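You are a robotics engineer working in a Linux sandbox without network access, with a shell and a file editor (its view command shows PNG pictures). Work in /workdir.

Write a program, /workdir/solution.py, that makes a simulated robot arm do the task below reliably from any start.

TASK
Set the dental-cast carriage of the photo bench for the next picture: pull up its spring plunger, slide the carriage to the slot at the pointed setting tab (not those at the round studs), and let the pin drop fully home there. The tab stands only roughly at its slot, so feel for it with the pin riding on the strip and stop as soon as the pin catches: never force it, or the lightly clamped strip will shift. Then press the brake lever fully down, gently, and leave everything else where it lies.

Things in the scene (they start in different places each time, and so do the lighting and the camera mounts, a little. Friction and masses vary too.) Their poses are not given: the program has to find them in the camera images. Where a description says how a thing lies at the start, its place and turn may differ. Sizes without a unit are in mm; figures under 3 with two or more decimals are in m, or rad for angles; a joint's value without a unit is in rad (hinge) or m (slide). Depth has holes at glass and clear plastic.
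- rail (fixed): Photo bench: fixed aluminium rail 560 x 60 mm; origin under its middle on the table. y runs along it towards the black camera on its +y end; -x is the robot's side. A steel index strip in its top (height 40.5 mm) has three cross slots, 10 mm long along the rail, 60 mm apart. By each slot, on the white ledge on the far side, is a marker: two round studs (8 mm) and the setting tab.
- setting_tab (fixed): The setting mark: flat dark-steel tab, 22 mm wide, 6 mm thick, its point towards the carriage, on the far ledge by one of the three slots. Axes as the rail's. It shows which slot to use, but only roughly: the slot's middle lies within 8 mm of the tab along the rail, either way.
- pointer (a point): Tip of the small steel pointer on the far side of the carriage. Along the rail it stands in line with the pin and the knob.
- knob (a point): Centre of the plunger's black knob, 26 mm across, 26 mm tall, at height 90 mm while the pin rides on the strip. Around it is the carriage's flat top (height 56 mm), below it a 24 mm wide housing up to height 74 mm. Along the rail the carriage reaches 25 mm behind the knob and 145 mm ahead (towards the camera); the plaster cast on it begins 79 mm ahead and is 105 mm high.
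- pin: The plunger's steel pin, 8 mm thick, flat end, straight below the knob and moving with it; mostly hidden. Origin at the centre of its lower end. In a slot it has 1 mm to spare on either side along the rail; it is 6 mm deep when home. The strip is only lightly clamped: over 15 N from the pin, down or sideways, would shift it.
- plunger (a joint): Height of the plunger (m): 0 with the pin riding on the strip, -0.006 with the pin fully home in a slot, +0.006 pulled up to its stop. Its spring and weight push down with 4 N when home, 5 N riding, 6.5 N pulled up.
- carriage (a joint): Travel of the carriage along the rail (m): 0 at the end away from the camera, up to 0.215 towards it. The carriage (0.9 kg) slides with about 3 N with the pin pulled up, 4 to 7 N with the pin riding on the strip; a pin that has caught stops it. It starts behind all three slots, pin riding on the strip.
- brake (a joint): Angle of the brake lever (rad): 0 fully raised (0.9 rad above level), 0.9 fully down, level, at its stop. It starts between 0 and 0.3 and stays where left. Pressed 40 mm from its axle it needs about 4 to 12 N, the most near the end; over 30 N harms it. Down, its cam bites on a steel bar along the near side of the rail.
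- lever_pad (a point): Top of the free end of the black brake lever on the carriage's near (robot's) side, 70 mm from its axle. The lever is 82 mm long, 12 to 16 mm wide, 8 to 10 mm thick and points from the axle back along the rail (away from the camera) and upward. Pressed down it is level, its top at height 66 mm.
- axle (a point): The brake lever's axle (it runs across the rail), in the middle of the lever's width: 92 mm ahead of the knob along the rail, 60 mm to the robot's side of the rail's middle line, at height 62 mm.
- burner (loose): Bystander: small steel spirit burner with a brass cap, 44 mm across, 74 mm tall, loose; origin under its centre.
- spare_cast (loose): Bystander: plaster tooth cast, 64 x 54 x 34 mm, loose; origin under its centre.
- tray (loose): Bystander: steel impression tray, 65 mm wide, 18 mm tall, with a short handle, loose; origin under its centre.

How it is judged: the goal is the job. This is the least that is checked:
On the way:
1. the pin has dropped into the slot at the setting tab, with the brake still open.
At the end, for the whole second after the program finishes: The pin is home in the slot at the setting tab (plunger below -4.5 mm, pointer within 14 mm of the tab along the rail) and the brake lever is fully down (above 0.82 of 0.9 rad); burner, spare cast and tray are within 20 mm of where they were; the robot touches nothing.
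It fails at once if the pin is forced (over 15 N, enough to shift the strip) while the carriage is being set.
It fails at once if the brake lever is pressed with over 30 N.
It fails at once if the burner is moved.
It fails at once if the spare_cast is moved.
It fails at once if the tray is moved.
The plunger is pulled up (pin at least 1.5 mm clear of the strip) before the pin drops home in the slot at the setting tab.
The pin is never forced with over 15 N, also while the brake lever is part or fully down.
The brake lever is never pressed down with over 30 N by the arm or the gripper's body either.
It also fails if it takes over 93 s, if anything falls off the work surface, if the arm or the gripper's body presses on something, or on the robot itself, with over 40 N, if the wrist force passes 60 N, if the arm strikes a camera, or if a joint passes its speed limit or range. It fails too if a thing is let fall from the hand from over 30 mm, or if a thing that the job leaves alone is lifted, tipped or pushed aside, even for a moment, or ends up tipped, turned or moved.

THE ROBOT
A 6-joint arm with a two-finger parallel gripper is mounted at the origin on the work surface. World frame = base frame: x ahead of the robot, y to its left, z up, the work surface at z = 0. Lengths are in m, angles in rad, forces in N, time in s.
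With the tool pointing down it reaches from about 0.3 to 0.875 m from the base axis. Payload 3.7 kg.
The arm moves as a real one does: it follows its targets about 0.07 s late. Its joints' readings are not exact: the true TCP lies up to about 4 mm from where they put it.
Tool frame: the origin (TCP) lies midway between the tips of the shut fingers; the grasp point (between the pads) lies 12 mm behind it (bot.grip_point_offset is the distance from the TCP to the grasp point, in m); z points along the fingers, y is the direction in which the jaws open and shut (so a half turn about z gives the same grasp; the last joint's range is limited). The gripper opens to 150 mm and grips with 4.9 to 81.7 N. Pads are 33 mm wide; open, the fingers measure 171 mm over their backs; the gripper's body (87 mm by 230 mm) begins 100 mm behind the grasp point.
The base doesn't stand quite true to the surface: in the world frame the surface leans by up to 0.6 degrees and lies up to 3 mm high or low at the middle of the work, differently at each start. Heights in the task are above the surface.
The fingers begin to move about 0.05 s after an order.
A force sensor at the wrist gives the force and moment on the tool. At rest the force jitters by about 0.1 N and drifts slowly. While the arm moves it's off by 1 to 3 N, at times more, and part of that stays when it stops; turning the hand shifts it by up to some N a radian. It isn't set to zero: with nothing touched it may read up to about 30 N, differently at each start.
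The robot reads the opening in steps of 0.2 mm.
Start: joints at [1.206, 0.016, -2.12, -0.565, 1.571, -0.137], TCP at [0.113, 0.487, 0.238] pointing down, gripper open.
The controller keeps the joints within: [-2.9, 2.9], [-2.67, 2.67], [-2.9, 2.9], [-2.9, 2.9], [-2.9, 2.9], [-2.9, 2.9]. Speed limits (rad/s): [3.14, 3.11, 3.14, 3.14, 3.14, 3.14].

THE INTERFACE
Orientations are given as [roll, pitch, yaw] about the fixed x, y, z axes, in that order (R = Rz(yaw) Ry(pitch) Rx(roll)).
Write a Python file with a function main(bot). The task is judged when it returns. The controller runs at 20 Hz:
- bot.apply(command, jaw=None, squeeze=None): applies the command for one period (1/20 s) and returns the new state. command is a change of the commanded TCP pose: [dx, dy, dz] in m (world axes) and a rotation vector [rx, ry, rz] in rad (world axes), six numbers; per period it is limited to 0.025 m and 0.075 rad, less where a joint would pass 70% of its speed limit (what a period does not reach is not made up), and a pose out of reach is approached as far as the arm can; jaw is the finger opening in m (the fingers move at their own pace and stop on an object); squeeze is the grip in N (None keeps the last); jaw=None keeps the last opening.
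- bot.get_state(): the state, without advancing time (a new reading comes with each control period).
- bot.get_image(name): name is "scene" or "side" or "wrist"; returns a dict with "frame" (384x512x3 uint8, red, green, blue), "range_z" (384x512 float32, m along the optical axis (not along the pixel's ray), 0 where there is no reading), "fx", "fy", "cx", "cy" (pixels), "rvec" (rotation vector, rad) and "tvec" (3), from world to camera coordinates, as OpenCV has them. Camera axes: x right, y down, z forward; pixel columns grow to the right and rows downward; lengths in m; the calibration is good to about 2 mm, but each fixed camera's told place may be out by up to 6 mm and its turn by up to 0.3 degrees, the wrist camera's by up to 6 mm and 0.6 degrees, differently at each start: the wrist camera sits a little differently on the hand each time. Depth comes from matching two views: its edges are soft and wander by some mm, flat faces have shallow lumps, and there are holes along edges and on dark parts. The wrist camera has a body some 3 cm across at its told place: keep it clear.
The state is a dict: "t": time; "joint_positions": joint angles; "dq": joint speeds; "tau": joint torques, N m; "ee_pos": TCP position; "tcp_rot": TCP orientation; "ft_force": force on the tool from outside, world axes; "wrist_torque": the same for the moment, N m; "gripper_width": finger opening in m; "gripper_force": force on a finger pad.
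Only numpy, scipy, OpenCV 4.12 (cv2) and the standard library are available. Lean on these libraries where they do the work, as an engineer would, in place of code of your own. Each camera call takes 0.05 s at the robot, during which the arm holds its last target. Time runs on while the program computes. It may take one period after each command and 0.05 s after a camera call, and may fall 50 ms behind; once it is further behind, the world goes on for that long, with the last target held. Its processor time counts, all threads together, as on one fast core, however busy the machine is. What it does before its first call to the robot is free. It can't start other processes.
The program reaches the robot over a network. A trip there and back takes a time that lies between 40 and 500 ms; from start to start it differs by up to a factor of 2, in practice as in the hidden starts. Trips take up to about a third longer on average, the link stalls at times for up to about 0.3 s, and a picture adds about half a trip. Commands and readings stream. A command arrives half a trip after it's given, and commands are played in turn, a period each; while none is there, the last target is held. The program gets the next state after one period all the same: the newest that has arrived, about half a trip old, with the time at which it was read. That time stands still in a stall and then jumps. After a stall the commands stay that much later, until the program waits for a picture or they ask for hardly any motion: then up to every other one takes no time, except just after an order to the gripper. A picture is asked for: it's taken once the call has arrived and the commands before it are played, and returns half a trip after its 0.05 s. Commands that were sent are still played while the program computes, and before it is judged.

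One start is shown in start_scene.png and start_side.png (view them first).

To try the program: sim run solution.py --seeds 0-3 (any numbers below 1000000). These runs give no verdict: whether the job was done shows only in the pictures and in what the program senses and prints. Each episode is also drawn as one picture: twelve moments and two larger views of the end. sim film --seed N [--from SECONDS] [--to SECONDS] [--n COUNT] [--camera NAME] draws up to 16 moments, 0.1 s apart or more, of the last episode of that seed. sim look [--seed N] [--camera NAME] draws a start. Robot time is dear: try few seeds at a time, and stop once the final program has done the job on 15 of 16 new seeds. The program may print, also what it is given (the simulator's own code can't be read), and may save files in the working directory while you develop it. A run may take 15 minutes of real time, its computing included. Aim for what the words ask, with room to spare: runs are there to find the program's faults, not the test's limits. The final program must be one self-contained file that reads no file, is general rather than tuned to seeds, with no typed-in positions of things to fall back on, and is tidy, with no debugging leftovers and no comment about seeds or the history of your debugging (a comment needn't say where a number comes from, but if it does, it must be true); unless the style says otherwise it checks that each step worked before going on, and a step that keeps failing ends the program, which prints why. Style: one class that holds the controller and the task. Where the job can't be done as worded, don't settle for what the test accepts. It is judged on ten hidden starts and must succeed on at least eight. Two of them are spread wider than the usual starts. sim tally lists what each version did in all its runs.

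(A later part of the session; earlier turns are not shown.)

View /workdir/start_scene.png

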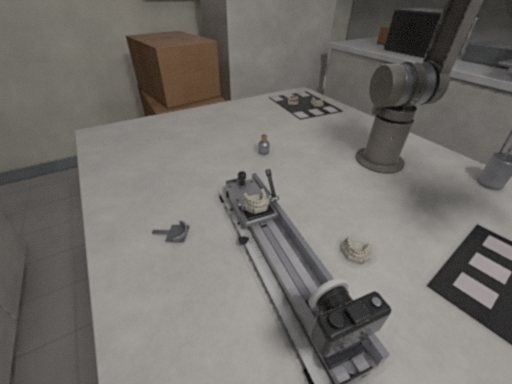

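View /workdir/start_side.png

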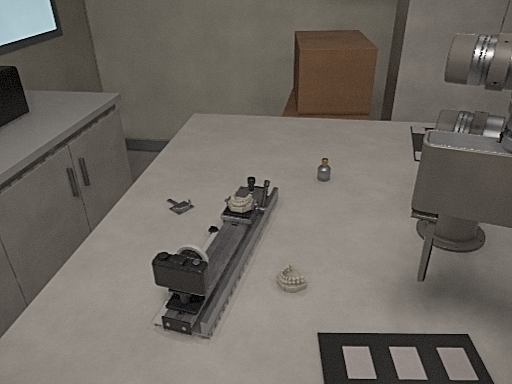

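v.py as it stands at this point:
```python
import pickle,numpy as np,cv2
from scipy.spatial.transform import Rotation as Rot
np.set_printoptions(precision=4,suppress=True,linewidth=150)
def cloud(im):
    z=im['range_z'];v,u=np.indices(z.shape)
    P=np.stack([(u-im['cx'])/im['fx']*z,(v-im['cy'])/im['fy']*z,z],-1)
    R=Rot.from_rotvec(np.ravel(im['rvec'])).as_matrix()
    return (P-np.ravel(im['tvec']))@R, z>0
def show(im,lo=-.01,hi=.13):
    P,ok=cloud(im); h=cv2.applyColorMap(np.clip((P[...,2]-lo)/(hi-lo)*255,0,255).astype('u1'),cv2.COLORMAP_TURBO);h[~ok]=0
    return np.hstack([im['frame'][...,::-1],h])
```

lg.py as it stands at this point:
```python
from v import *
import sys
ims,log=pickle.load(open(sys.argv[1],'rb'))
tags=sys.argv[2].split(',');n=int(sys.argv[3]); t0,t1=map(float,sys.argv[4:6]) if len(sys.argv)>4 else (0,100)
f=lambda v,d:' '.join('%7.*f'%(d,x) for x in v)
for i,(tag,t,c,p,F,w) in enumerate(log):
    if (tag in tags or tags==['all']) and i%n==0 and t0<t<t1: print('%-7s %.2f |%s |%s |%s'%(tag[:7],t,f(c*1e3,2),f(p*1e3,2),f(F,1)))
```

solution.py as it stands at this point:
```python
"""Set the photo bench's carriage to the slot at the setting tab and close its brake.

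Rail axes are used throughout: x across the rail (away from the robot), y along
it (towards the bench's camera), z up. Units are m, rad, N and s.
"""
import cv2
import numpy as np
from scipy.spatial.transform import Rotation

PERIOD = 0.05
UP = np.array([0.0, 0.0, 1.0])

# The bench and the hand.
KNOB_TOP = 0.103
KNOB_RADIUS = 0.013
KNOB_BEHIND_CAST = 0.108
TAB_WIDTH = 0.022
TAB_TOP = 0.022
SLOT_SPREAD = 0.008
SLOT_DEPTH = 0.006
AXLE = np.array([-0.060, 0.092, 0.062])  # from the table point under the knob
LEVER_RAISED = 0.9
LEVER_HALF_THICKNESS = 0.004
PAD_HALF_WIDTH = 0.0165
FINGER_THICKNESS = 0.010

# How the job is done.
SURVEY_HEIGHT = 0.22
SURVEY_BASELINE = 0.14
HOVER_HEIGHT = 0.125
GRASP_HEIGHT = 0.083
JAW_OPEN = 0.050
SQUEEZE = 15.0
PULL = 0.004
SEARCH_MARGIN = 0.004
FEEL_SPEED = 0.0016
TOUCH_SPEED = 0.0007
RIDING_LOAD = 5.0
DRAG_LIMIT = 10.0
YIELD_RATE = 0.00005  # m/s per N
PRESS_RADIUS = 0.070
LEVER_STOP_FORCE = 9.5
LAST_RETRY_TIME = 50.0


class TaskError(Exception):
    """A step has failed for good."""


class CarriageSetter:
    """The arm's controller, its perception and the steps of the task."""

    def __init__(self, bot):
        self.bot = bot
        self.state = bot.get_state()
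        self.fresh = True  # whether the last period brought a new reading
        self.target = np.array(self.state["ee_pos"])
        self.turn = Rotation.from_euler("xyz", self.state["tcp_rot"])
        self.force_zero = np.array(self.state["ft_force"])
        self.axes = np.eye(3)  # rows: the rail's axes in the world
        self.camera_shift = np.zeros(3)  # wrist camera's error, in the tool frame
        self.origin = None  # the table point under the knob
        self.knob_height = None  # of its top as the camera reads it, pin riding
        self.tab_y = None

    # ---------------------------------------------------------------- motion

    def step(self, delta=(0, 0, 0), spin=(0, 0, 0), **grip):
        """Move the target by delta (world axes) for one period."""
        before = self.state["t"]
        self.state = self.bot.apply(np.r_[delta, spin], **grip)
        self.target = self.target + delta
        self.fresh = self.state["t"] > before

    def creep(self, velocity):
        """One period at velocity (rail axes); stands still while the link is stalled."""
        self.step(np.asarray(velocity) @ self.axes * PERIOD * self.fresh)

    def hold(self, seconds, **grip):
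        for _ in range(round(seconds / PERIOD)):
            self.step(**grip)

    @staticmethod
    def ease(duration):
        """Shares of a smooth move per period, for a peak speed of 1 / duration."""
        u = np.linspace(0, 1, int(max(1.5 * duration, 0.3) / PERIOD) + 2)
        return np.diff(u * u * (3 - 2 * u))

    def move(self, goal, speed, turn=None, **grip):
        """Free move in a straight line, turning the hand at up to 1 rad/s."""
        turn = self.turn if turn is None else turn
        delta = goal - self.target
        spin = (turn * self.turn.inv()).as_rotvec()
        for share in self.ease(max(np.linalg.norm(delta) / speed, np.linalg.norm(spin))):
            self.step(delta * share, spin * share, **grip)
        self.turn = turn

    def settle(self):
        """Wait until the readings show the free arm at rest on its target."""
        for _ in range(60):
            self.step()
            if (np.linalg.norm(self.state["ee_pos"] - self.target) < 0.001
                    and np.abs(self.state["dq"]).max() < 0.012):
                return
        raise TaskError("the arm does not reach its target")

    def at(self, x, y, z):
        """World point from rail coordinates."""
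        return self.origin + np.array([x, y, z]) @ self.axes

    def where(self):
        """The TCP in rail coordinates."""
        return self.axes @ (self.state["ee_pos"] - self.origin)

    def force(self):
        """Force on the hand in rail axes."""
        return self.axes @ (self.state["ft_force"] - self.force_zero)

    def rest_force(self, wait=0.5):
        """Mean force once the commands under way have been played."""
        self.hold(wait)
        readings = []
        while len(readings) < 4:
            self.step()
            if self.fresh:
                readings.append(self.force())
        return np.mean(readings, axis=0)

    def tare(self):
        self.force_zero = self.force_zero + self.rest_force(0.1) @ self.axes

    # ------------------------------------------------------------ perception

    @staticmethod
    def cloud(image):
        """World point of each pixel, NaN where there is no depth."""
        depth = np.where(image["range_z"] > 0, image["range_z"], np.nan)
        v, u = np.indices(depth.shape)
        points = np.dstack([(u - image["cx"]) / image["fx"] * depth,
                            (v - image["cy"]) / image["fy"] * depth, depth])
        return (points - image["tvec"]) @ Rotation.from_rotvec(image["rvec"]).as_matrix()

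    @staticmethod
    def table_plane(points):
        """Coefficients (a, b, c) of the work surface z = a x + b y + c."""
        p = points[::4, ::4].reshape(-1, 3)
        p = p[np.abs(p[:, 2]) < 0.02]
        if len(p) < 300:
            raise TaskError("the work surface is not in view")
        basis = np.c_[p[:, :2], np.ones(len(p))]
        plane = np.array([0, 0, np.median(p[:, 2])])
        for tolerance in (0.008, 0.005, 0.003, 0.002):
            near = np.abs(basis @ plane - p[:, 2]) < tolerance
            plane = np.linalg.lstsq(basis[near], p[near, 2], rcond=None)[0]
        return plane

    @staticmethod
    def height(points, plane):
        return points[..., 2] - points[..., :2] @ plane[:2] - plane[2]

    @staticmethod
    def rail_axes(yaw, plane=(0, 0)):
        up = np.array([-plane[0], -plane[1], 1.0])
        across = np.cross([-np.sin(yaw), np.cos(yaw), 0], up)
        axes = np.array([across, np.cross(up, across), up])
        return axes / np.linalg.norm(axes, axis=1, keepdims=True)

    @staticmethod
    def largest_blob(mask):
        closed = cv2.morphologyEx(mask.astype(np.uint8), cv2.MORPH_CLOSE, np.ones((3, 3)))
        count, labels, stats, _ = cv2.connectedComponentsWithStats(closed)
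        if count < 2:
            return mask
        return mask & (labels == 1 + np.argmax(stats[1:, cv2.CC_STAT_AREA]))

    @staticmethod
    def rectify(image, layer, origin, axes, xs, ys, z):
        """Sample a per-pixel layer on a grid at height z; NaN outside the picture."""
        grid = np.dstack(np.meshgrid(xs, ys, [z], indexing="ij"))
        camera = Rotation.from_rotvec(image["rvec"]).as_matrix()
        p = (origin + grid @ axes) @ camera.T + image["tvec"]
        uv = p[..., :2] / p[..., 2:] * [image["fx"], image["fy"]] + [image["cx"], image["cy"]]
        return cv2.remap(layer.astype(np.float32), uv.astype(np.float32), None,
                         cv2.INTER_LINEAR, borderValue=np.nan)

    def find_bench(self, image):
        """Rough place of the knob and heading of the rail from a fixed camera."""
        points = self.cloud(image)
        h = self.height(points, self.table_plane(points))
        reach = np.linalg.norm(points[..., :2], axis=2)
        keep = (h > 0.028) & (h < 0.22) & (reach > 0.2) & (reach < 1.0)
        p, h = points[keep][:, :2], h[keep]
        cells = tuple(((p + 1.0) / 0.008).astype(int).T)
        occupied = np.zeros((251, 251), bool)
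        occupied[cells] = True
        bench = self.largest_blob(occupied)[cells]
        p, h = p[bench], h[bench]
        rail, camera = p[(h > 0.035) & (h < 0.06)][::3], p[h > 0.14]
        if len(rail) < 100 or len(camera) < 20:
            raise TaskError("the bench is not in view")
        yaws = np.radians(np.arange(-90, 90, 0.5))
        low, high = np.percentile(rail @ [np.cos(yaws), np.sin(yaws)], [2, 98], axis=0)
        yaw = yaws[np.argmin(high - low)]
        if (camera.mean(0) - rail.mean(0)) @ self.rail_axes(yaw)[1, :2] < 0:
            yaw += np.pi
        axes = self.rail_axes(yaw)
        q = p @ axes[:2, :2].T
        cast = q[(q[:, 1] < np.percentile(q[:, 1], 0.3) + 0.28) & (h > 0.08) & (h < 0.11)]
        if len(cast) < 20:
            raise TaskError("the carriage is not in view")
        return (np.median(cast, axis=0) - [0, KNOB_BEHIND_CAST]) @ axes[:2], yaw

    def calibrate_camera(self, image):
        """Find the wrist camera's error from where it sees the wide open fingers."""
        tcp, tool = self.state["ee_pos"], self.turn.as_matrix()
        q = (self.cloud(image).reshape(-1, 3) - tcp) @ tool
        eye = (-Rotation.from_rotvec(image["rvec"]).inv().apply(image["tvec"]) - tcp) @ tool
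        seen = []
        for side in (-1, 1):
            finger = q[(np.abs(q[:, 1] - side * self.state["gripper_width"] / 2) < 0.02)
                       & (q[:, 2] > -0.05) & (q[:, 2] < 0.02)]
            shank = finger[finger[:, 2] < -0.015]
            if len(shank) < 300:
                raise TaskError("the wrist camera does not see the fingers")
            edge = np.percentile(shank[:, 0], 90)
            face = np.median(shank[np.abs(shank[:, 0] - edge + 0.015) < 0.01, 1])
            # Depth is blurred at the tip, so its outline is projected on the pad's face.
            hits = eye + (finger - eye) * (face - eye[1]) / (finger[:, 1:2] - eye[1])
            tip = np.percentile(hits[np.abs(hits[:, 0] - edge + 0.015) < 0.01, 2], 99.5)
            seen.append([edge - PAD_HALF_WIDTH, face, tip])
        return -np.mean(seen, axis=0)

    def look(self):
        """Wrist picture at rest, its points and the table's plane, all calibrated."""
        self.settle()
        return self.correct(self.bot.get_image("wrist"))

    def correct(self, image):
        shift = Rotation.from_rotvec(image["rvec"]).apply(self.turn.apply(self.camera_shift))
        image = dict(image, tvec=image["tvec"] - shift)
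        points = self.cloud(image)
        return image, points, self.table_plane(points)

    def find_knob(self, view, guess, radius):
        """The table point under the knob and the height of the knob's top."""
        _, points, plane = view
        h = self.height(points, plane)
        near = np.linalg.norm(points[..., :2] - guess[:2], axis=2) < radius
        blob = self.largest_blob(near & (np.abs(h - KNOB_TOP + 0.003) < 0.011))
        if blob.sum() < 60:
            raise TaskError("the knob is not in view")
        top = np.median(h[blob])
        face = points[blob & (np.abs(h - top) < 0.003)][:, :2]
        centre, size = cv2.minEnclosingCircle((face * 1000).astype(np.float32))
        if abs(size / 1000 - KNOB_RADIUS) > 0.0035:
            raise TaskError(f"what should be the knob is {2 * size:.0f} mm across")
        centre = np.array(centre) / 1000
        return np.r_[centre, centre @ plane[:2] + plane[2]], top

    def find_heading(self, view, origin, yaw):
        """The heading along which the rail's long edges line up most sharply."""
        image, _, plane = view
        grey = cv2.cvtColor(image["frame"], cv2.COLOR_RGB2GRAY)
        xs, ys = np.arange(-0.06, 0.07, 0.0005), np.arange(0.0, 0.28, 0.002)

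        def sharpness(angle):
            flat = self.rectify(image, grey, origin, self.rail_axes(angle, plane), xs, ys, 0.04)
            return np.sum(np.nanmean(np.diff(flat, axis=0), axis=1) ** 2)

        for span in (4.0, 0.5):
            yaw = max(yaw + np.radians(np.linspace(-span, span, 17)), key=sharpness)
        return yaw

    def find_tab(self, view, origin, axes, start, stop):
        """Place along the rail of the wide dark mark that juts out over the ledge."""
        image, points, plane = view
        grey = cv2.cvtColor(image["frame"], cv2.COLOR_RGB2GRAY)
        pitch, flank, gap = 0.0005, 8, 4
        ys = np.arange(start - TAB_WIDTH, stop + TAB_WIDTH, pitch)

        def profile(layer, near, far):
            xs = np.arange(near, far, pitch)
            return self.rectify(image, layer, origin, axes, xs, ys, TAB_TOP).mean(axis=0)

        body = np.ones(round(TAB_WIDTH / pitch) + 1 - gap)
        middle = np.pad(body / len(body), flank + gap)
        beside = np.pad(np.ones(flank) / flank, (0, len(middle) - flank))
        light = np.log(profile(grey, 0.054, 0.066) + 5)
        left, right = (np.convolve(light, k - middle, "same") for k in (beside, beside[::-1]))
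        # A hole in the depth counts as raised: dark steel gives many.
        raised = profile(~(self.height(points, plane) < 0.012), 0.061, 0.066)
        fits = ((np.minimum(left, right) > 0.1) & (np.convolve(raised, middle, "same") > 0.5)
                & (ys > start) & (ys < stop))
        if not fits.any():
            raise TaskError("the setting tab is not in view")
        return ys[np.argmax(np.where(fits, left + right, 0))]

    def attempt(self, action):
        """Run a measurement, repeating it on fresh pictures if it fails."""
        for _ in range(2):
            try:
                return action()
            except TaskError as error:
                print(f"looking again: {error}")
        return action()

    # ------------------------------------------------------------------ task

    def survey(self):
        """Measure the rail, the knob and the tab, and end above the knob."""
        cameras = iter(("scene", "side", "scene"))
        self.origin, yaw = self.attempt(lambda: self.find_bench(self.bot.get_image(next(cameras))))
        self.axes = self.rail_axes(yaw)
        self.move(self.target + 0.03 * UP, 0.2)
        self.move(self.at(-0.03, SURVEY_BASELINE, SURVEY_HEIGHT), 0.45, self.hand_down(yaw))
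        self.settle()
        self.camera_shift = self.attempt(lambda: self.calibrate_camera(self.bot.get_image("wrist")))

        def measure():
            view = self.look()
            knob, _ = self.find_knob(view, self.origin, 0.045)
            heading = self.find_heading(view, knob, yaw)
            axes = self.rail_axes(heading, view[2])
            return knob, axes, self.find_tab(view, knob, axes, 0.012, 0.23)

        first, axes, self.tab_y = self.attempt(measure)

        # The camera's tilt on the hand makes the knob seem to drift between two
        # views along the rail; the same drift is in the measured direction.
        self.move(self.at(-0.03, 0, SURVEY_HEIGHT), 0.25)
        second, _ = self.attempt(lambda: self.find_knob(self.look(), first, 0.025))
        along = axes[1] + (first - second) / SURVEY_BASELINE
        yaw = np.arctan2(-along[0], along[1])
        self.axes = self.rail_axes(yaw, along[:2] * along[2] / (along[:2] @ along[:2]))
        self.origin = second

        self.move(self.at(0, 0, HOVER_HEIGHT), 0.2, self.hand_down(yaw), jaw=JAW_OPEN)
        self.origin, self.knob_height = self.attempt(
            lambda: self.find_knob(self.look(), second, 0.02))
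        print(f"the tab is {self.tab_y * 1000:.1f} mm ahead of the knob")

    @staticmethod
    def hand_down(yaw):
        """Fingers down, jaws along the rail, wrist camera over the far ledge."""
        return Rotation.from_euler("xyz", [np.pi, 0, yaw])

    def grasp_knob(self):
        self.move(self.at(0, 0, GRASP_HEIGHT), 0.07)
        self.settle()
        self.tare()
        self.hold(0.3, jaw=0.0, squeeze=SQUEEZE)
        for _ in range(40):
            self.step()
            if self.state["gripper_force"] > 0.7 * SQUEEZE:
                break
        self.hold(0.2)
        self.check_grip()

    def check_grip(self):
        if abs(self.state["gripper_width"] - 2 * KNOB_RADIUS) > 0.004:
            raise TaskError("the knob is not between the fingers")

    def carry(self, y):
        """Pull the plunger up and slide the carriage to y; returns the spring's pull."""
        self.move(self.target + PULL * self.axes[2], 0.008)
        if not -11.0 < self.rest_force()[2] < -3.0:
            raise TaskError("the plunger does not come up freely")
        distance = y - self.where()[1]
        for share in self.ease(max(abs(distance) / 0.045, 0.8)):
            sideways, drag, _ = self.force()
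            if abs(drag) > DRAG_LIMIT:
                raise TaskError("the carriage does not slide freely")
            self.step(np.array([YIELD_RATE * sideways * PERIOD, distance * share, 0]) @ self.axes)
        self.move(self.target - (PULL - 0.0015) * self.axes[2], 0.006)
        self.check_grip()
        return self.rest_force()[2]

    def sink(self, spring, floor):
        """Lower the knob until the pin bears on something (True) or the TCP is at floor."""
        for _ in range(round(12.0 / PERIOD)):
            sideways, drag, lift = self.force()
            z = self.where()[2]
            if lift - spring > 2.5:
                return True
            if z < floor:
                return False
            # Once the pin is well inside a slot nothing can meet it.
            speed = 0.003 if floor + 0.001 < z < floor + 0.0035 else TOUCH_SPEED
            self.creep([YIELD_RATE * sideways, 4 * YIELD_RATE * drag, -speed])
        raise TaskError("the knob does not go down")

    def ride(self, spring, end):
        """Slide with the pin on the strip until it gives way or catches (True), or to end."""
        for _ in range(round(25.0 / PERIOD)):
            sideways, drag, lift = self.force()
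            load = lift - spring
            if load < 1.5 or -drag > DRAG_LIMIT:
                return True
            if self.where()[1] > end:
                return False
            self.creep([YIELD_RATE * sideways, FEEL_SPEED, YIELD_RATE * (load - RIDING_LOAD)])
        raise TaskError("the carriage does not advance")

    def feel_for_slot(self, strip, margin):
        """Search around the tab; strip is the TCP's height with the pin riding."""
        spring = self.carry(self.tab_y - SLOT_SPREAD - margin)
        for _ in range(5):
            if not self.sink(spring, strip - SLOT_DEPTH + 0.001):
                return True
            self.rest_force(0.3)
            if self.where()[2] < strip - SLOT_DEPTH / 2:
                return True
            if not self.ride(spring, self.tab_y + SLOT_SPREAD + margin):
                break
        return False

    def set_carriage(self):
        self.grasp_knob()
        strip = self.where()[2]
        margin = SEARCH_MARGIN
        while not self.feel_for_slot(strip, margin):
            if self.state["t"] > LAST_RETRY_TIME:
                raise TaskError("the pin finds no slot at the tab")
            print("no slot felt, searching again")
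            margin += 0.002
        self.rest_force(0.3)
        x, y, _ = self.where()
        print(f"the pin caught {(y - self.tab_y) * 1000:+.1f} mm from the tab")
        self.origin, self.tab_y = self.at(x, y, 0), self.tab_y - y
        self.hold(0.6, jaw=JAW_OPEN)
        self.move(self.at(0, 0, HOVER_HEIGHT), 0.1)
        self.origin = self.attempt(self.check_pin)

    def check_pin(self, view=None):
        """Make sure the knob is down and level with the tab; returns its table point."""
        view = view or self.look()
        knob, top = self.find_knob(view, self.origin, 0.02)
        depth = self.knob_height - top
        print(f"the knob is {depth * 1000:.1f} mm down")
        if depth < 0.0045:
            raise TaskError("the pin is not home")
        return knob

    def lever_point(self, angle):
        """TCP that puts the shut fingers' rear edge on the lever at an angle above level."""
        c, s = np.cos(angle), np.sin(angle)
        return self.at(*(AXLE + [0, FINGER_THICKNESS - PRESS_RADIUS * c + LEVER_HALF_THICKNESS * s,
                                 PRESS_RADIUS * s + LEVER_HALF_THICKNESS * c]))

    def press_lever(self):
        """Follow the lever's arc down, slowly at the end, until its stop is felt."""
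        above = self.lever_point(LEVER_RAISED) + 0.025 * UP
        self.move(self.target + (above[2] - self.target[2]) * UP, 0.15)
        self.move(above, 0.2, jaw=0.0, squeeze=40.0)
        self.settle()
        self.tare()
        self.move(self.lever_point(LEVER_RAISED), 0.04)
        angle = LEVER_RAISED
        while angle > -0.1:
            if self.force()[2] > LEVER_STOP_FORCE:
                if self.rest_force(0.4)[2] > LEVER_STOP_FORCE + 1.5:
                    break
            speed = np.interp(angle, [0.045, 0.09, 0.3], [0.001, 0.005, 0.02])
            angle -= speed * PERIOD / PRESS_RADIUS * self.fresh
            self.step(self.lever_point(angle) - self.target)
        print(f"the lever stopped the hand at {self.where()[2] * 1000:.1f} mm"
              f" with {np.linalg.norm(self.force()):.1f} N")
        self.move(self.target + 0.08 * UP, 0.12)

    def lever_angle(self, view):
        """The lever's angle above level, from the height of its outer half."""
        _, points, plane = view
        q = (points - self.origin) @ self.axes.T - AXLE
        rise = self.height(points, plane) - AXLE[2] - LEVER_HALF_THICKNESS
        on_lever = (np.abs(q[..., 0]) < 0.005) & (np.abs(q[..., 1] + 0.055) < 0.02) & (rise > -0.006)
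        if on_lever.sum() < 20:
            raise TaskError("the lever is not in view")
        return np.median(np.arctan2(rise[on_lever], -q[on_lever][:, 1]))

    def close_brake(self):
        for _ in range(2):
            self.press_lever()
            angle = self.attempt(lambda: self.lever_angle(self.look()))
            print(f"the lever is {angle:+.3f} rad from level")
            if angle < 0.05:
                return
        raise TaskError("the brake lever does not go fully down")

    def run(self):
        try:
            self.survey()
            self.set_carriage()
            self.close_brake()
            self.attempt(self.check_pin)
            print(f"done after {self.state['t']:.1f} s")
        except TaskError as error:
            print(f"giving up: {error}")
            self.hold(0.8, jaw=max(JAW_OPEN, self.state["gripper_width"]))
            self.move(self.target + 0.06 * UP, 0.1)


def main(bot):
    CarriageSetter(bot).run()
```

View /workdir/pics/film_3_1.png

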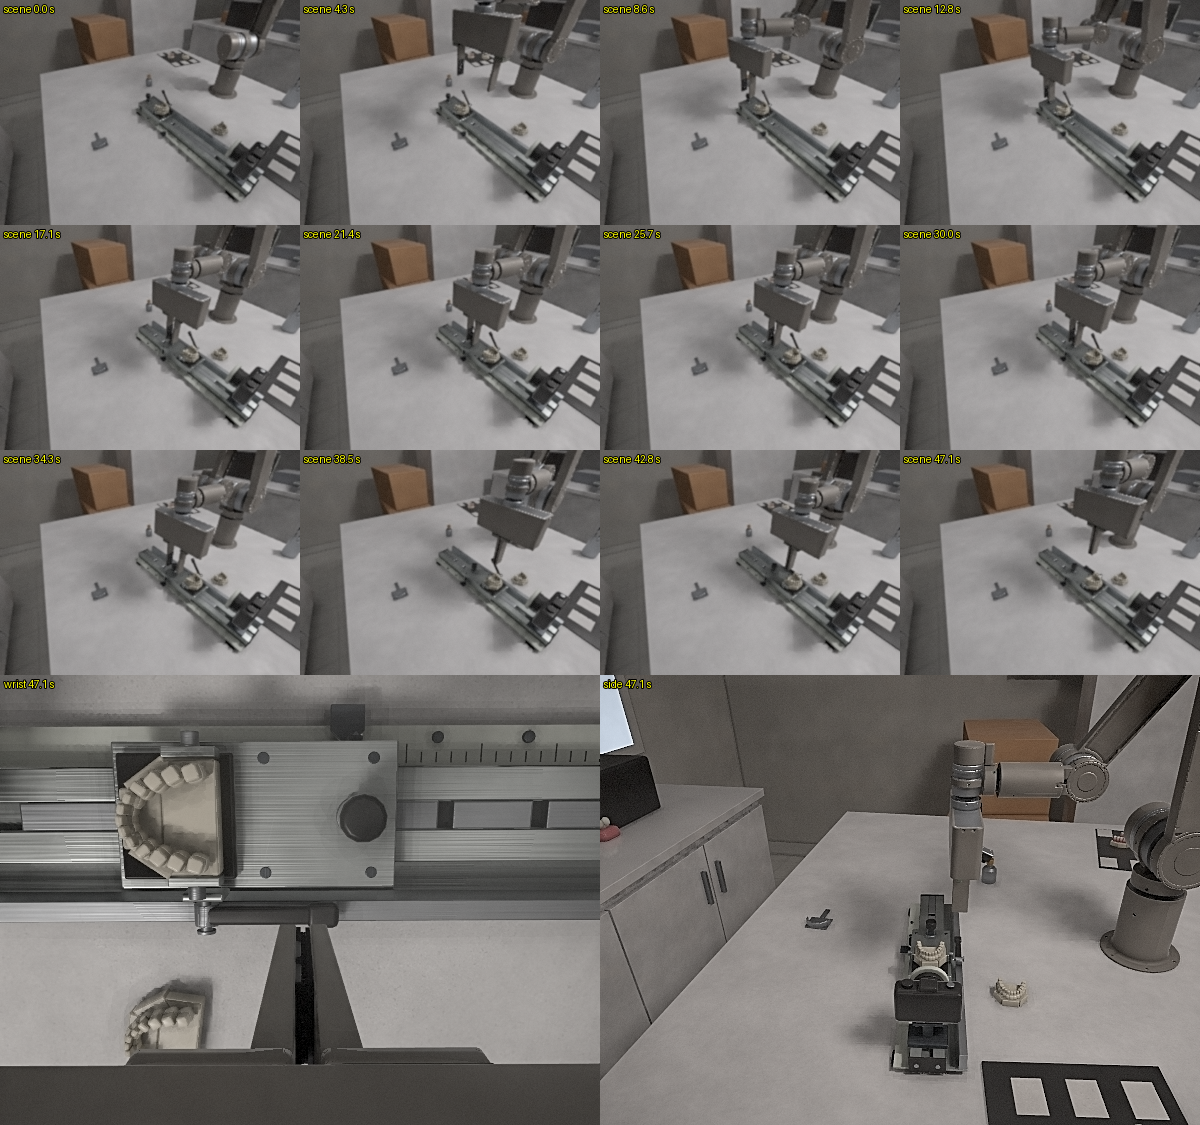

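```bash
cd /workdir; python3 - <<'E'
s=open('solution.py').read()
a=s.index('    def carry(self, y):');b=s.index('    def lever_point(')
s=s[:a]+'''    def carry(self, strip, y):
        """Pull the plunger up, slide to y and hang the pin just above the strip.

        strip is the TCP's height with the pin riding. Returns the vertical force
        of the hanging plunger, against which the pin's load is measured.
        """
        self.move(self.target + (strip + PULL - self.where()[2]) * self.axes[2], 0.008)
        if not -11.0 < self.rest_force()[2] < -3.0:
            raise TaskError("the plunger does not come up freely")
        distance = y - self.where()[1]
        for share in self.ease(max(abs(distance) / 0.035, 0.8)):
            sideways, drag, _ = self.force()
            if abs(drag) > DRAG_LIMIT:
                raise TaskError("the carriage does not slide freely")
            self.step(np.array([YIELD_RATE * sideways * PERIOD, distance * share, 0]) @ self.axes)
        self.rest_force(0.2)
        self.move(self.target + (strip + HANG - self.where()[2]) * self.axes[2], 0.006)
        self.check_grip()
        return self.rest_force()[2]

    def sink(self, spring, floor):
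        """Lower the knob until the pin bears on something (True) or the TCP is at floor."""
        for _ in range(round(15.0 / PERIOD)):
            sideways, drag, lift = self.force()
            if lift - spring > TOUCH_LOAD:
                return True
            if self.where()[2] < floor:
                return False
            excess = drag - np.clip(drag, -FREE_DRAG, FREE_DRAG)
            self.creep([YIELD_RATE * sideways, 4 * YIELD_RATE * excess, -TOUCH_SPEED])
        raise TaskError("the knob does not go down")

    def ride(self, spring, end):
        """Slide with the pin on the strip until it gives way or catches (True), or to end."""
        for _ in range(round(30.0 / PERIOD)):
            sideways, drag, lift = self.force()
            load = lift - spring
            if load < LOST_LOAD or -drag > DRAG_LIMIT:
                return True
            if self.where()[1] > end:
                return False
            self.creep([YIELD_RATE * sideways, FEEL_SPEED, YIELD_RATE * (load - RIDING_LOAD)])
        raise TaskError("the carriage does not advance")

    def feel_for_slot(self, strip, margin):
        """Search the stretch around the tab; True once the pin is lowered into a slot."""
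        spring = self.carry(strip, self.tab_y - SLOT_SPREAD - margin)
        for _ in range(10):
            if not self.sink(spring, strip - SLOT_DEPTH / 3):
                self.move(self.target - SLOT_DEPTH / 3 * self.axes[2], 0.004)
                self.rest_force(0.3)
                self.sink(spring, strip - SLOT_DEPTH + 0.001)
                return True
            self.rest_force(0.3)
            strip = self.where()[2]
            if not self.ride(spring, self.tab_y + SLOT_SPREAD + margin):
                break
        return False

    def set_carriage(self):
        """Bring the pin home in the tab's slot; a second, wider search if time allows."""
        depth = 0.0
        for margin in (SEARCH_MARGIN, 1.5 * SEARCH_MARGIN):
            self.grasp_knob()
            caught = self.feel_for_slot(self.where()[2] + depth, margin)
            self.rest_force(0.3)
            x, y, _ = self.where()
            self.origin, self.tab_y = self.at(x, y, 0), self.tab_y - y
            self.hold(0.6, jaw=JAW_OPEN)
            self.move(self.at(0, 0, HOVER_HEIGHT), 0.1)
            depth = self.attempt(self.pin_depth)
            print(f"the pin {'caught' if caught else 'did not catch'}: it is"
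                  f" {depth * 1000:.1f} mm down, {-self.tab_y * 1000:+.1f} mm from the tab")
            if depth > HOME_DEPTH:
                return
            if self.state["t"] > LAST_RETRY_TIME:
                break
        raise TaskError("the pin does not go home at the tab")

    def pin_depth(self):
        """How far the knob stands below its riding height; updates where it is."""
        self.origin, top = self.find_knob(self.look(), self.origin, 0.02)
        return self.knob_height - top

'''+s[b:]
s=s.replace('''TOUCH_SPEED = 0.0007
RIDING_LOAD = 5.0
''','''TOUCH_SPEED = 0.0005
TOUCH_LOAD = 2.2
RIDING_LOAD = 5.0
LOST_LOAD = 1.5
FREE_DRAG = 3.0
''').replace('PULL = 0.004\n','PULL = 0.004\nHANG = 0.0013\nHOME_DEPTH = 0.0047\n')
s=s.replace('''            self.attempt(self.check_pin)
''','''            if self.attempt(self.pin_depth) < HOME_DEPTH:
                raise TaskError("the pin has left its slot")
''')
s=s.replace("[0.045, 0.09, 0.3], [0.001, 0.005, 0.02]","[0.11, 0.15, 0.35], [0.0008, 0.005, 0.02]")
s=s.replace("self.move(self.target + 0.08 * UP, 0.12)","self.move(self.target + 0.03 * UP, 0.08)\n        self.move(self.target + 0.05 * UP - 0.02 * self.axes[0], 0.15)")
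s=s.replace("LEVER_STOP_FORCE = 9.5","LEVER_STOP_FORCE = 8.5")
open('solution.py','w').write(s)
E
cat solution.py dbg.py > r.py; sim run r.py --seeds 2-5
cat > sm.py <<'E'
from v import *
import sys
for f in sys.argv[1:]:
    ims,log=pickle.load(open(f,'rb'))
    tag=np.array([l[0] for l in log]);T=np.array([l[1] for l in log]);F=np.array([l[4] for l in log]);P=np.array([l[3] for l in log])
    c=tag=='carry';i=np.where(c)[0][-1];sp=F[i,2]
    m=np.isin(tag,['sink','ride','feel_for_slot']);r=tag=='ride';l=tag=='press_lever'
    nr=(np.diff(r.astype(int))==1).sum()
    print(f[-11:],'carry |Fx| %.1f Fz %.1f..%.1f | pin load max %.1f drag %.1f Fx %.1f ride min load %.1f n %d | lever max %.1f pre-stop Fz %.1f'%(abs(F[c,0]).max(),F[c,2].min(),F[c][30:,2].max(),(F[m,2]-sp).max(),abs(F[m,1]).max(),abs(F[m,0]).max(),(F[r,2]-sp)[:-8].min() if r.sum()>8 else -1,nr,np.linalg.norm(F[l],axis=1).max(),F[l&(P[:,2]>P[l,2].min()+.001)&(T<T[l][np.argmin(P[l,2])]),2].max()))
E
python3 sm.py $(ls -t data/run* | head -4)
```

```text
seed 2: ran (75.08 s, 0.12 s of it while the program computed)
  peaks (forces smoothed over 0.04 s; joint_speed as a share of its limit): {'wrist_N': 11.32, 'joint_speed': 0.32}
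  printed:
    the tab is 46.0 mm ahead of the knob
    the pin caught: it is 5.9 mm down, +4.6 mm from the tab
    the lever stopped the hand at 70.7 mm with 11.0 N
    the lever is +1.221 rad from level
    the lever stopped the hand at 70.7 mm with 11.4 N
    the lever is +1.220 rad from level
    giving up: the brake lever does not go fully down
    data/run_17115902.pk shift [ 5.8 -0.6  2. ] knob h 0.1021192045294242 origin [ 0.625 -0.058 -0.006] along [0.1303 0.9914 0.0069]
seed 3: ran (17.24 s, 0.08 s of it while the program computed)
  peaks (forces smoothed over 0.04 s; joint_speed as a share of its limit): {'wrist_N': 1.81, 'joint_speed': 0.35}
  printed:
    looking again: the arm does not reach its target
    looking again: the arm does not reach its target
    giving up: the arm does not reach its target
    data/run_17048167.pk shift [1.2 0.8 4.2] knob h None origin [ 0.518 -0.095  0.   ] along [-0.0349  0.9994  0.    ]
seed 4: ran (10.11 s)
  peaks (forces smoothed over 0.04 s; joint_speed as a share of its limit): {'wrist_N': 7.59, 'joint_speed': 0.4}
  printed:
    giving up: the arm does not reach its target
    data/run_17043584.pk shift [0. 0. 0.] knob h None origin [-0.751  0.11   0.   ] along [ 0.0087 -1.      0.    ]
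seed 5: ran (72.14 s, 0.72 s of it while the program computed)
  peaks (forces smoothed over 0.04 s; joint_speed as a share of its limit): {'wrist_N': 12.47, 'joint_speed': 0.35}
  printed:
    the tab is 52.0 mm ahead of the knob
    the pin caught: it is 5.9 mm down, -0.6 mm from the tab
    the lever stopped the hand at 70.3 mm with 12.5 N
    the lever is +1.203 rad from level
    the lever stopped the hand at 70.3 mm with 12.5 N
    the lever is +1.204 rad from level
    giving up: the brake lever does not go fully down
    data/run_17108196.pk shift [-3.2 -0.9  1.7] knob h 0.10171577964561682 origin [ 0.563 -0.109 -0.007] along [0.072  0.9974 0.0082]
seed 2 drawn, picture: /workdir/pics/film_7_2.png
seed 3 drawn, picture: /workdir/pics/film_7_3.png
seed 4 drawn, picture: /workdir/pics/film_7_4.png
seed 5 drawn, picture: /workdir/pics/film_7_5.png
4 run
17115902.pk carry |Fx| 4.9 Fz -6.6..-5.6 | pin load max 11.8 drag 4.2 Fx 7.3 ride min load 1.3 n 2 | lever max 11.4 pre-stop Fz 3.6
17108196.pk carry |Fx| 5.4 Fz -6.8..-5.6 | pin load max 13.7 drag 4.8 Fx 5.2 ride min load 2.0 n 1 | lever max 12.7 pre-stop Fz 3.9
Traceback (most recent call last):
  File "/workdir/sm.py", line 6, in <module>
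    c=tag=='carry';i=np.where(c)[0][-1];sp=F[i,2]
                     ~~~~~~~~~~~~~~^^^^
IndexError: index -1 is out of bounds for axis 0 with size 0
```

```bash
cd /workdir; python3 lg.py data/run_17048167.pk all 8 3 9; echo; python3 lg.py data/run_17108196.pk sink,ride,feel_for_slot 3 | head -70; python3 -c "
from v import *
r=[]
for f,i in (('17043584',0),('17108196',-1),('17115902',-1)):
  ims,log=pickle.load(open(f'data/run_{f}.pk','rb'));r.append(show(ims[i][1],hi=.2))
cv2.imwrite('pics/t.png',cv2.resize(np.vstack(r),None,fx=1.4,fy=1.4))"
```

View /workdir/pics/t.png

```text
survey  4.15 | -30.00  134.64  220.00 | -29.79  140.59  220.85 |    0.1    -1.6    -0.3
survey  4.54 | -30.00   51.66  220.00 | -29.22  128.09  220.85 |   -0.1     0.1    -0.3
look    4.93 | -30.00   -0.00  220.00 | -29.88   41.44  221.20 |    0.2    -1.5    -0.8
look    5.33 | -30.00   -0.00  220.00 | -29.56   -0.13  221.02 |    0.2    -1.4    -0.3
look    5.75 | -30.00   -0.00  220.00 | -29.64    0.66  220.79 |    0.3    -1.5    -0.2
look    6.16 | -30.00   -0.00  220.00 | -29.68    0.70  220.77 |    0.4    -1.6    -0.3
look    6.55 | -30.00   -0.00  220.00 | -29.71    0.70  220.74 |    0.3    -1.5    -0.3
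look    6.93 | -30.00   -0.00  220.00 | -29.68    0.71  220.77 |    0.3    -1.5    -0.2
look    7.32 | -30.00   -0.00  220.00 | -29.68    0.71  220.72 |    0.2    -1.5    -0.3
look    7.75 | -30.00   -0.00  220.00 | -29.68    0.72  220.76 |    0.3    -1.5    -0.2
look    8.15 | -30.00   -0.00  220.00 | -29.70    0.69  220.74 |    0.3    -1.5    -0.2
look    8.53 | -30.00   -0.00  220.00 | -29.66    0.69  220.77 |    0.3    -1.5    -0.2
look    8.95 | -30.00   -0.00  220.00 | -29.67    0.71  220.77 |    0.2    -1.5    -0.2

sink    16.06 |   0.07   39.70   84.37 |   0.08   39.89   85.04 |   -5.1    -1.4    -5.7
sink    16.21 |   0.03   39.70   84.29 |   0.07   39.87   85.06 |   -5.1    -1.5    -5.7
sink    16.37 |  -0.00   39.70   84.22 |   0.09   39.90   85.04 |   -5.1    -1.4    -5.8
sink    16.51 |  -0.04   39.70   84.14 |   0.09   39.85   85.10 |   -4.9    -1.3    -5.7
sink    16.64 |  -0.08   39.70   84.07 |   0.09   39.88   85.04 |   -4.8    -1.4    -5.6
sink    16.80 |  -0.12   39.70   83.99 |   0.11   39.88   84.76 |   -4.9    -1.5    -5.5
sink    16.97 |  -0.15   39.70   83.92 |   0.06   39.91   84.45 |   -4.5    -1.5    -5.3
sink    17.09 |  -0.19   39.70   83.84 |   0.07   39.90   84.36 |   -4.5    -1.5    -5.3
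sink    17.26 |  -0.22   39.70   83.77 |   0.01   39.89   84.20 |   -4.2    -1.6    -5.3
sink    17.40 |  -0.25   39.70   83.69 |   0.05   39.87   84.22 |   -4.0    -1.6    -5.3
sink    17.56 |  -0.28   39.70   83.62 |   0.06   39.88   84.16 |   -3.6    -1.7    -5.4
sink    17.71 |  -0.31   39.70   83.54 |   0.01   39.89   84.04 |   -3.2    -1.8    -5.5
sink    17.86 |  -0.33   39.70   83.47 |   0.02   39.91   84.01 |   -2.8    -2.0    -5.6
sink    18.01 |  -0.35   39.70   83.39 |  -0.01   39.89   83.94 |   -2.3    -2.0    -5.4
sink    18.11 |  -0.36   39.70   83.32 |  -0.03   39.88   83.87 |   -1.9    -2.1    -5.5
sink    18.31 |  -0.38   39.70   83.24 |  -0.07   39.91   83.77 |   -1.6    -2.1    -5.4
sink    18.44 |  -0.39   39.70   83.17 |  -0.08   39.91   83.72 |   -1.1    -2.1    -5.4
sink    18.61 |  -0.40   39.70   83.09 |  -0.09   39.96   83.63 |   -0.7    -2.1    -5.4
sink    18.76 |  -0.40   39.70   83.02 |  -0.08   39.94   83.56 |   -0.3    -2.2    -5.3
sink    18.88 |  -0.40   39.70   82.94 |  -0.07   39.94   83.51 |   -0.1    -2.2    -5.3
sink    19.02 |  -0.40   39.70   82.87 |  -0.10   39.97   83.43 |    0.4    -2.1    -5.3
sink    19.21 |  -0.40   39.70   82.79 |  -0.13   39.95   83.31 |    0.8    -1.7    -5.3
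sink    19.34 |  -0.39   39.70   82.72 |  -0.16   39.95   83.22 |    1.1    -1.6    -5.3
sink    19.51 |  -0.38   39.70   82.64 |  -0.12   39.94   83.23 |    0.5    -1.3    -3.8
feel_fo 19.65 |  -0.38   39.70   82.62 |  -0.10   39.93   83.19 |   -0.1    -1.0    -2.4
feel_fo 19.81 |  -0.38   39.70   82.62 |  -0.07   39.90   83.18 |   -1.0    -0.7    -0.4
feel_fo 19.96 |  -0.38   39.70   82.62 |  -0.06   39.91   83.13 |   -1.9    -0.5     1.2
ride    20.11 |  -0.39   39.78   82.62 |   0.01   39.91   83.18 |   -2.1    -0.4     2.4
ride    20.26 |  -0.40   40.02   82.65 |  -0.03   39.92   83.14 |   -2.3    -0.1     3.4
ride    20.41 |  -0.42   40.26   82.68 |  -0.05   39.90   83.13 |   -2.4     0.2     4.4
ride    20.56 |  -0.44   40.50   82.72 |  -0.04   39.89   83.13 |   -2.3     0.4     4.6
ride    20.71 |  -0.45   40.74   82.76 |  -0.04   39.88   83.12 |   -1.7     0.3     5.1
ride    20.84 |  -0.46   40.98   82.81 |  -0.05   39.90   83.13 |   -1.3     0.3     5.4
ride    21.01 |  -0.47   41.22   82.86 |  -0.07   39.88   83.13 |   -1.1    -0.3     5.1
ride    21.14 |  -0.48   41.46   82.90 |  -0.09   39.92   83.13 |   -0.3    -1.7     5.1
ride    21.32 |  -0.48   41.70   82.94 |  -0.13   40.06   83.12 |    0.8    -4.5     5.0
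ride    21.44 |  -0.47   41.94   82.99 |  -0.11   40.34   83.10 |    0.1    -4.5     6.3
ride    21.60 |  -0.48   42.18   83.05 |  -0.08   40.55   83.11 |   -0.5    -4.7     7.4
ride    21.77 |  -0.48   42.42   83.11 |  -0.08   40.72   83.12 |   -0.7    -4.8     7.9
ride    21.92 |  -0.48   42.66   83.17 |  -0.11   41.01   83.09 |   -0.0    -4.5     6.4
ride    22.07 |  -0.48   42.90   83.22 |  -0.11   41.28   83.12 |    0.3    -4.4     5.7
ride    22.20 |  -0.48   43.14   83.27 |  -0.15   41.52   83.10 |    0.7    -4.2     5.0
ride    22.34 |  -0.47   43.38   83.31 |  -0.15   41.95   83.15 |    1.1    -3.9     3.4
ride    22.48 |  -0.46   43.62   83.33 |  -0.25   42.87   83.10 |    3.0    -3.4     1.1
ride    22.65 |  -0.43   43.86   83.34 |  -0.29   43.65   83.20 |    4.8    -2.7    -1.4
ride    22.81 |  -0.39   44.10   83.33 |  -0.28   43.92   83.21 |    5.0    -2.7    -1.5
ride    22.91 |  -0.37   44.26   83.33 |  -0.28   44.09   83.20 |    4.8    -2.8    -1.6
ride    23.11 |  -0.33   44.50   83.32 |  -0.27   44.43   83.20 |    4.5    -2.9    -1.3
ride    23.26 |  -0.30   44.74   83.32 |  -0.28   44.64   83.19 |    3.9    -2.9    -0.8
ride    23.39 |  -0.27   44.98   83.32 |  -0.28   44.81   83.16 |    4.3    -2.9    -1.1
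ride    23.52 |  -0.24   45.22   83.31 |  -0.29   45.01   83.16 |    3.8    -2.8    -0.9
ride    23.70 |  -0.21   45.46   83.31 |  -0.32   45.30   83.19 |    4.2    -2.9    -2.0
ride    23.84 |  -0.18   45.70   83.30 |  -0.32   45.51   83.15 |    4.2    -3.0    -1.7
ride    23.99 |  -0.15   45.94   83.29 |  -0.30   45.71   83.18 |    4.0    -3.0    -1.6
ride    24.15 |  -0.12   46.18   83.28 |  -0.29   45.95   83.18 |    4.1    -3.0    -2.4
ride    24.32 |  -0.08   46.42   83.27 |  -0.32   46.27   83.15 |    3.9    -2.8    -2.4
ride    24.46 |  -0.06   46.66   83.26 |  -0.29   46.39   83.17 |    3.7    -2.8    -2.2
ride    24.60 |  -0.03   46.90   83.24 |  -0.30   46.62   83.17 |    3.2    -2.6    -3.5
ride    24.76 |  -0.01   47.14   83.22 |  -0.25   46.80   83.20 |    2.9    -2.7    -3.2
ride    24.91 |   0.02   47.38   83.21 |  -0.23   47.02   83.20 |    2.6    -2.7    -2.9
ride    25.03 |   0.03   47.62   83.19 |  -0.22   47.21   83.22 |    2.3    -2.5    -3.8
ride    25.19 |   0.05   47.86   83.17 |  -0.18   47.47   83.24 |    2.1    -2.7    -3.3
ride    25.36 |   0.07   48.10   83.15 |  -0.20   47.67   83.20 |    1.4    -2.7    -2.9
ride    25.49 |   0.07   48.34   83.13 |  -0.19   47.88   83.19 |    0.8    -2.8    -2.4
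ride    25.66 |   0.08   48.58   83.12 |  -0.19   48.14   83.14 |    0.0    -2.9    -1.9
ride    25.81 |   0.08   48.82   83.11 |  -0.13   48.29   83.18 |   -0.6    -3.1    -1.6
ride    25.97 |   0.07   49.06   83.11 |  -0.15   48.60   83.15 |   -1.1    -3.1    -1.1
ride    26.11 |   0.06   49.30   83.11 |  -0.10   48.78   83.19 |   -1.4    -3.1    -1.0
ride    26.26 |   0.05   49.54   83.11 |  -0.13   49.03   83.15 |   -1.9    -3.1    -0.8
ride    26.36 |   0.03   49.78   83.11 |  -0.10   49.16   83.17 |   -2.2    -3.0    -0.7
```

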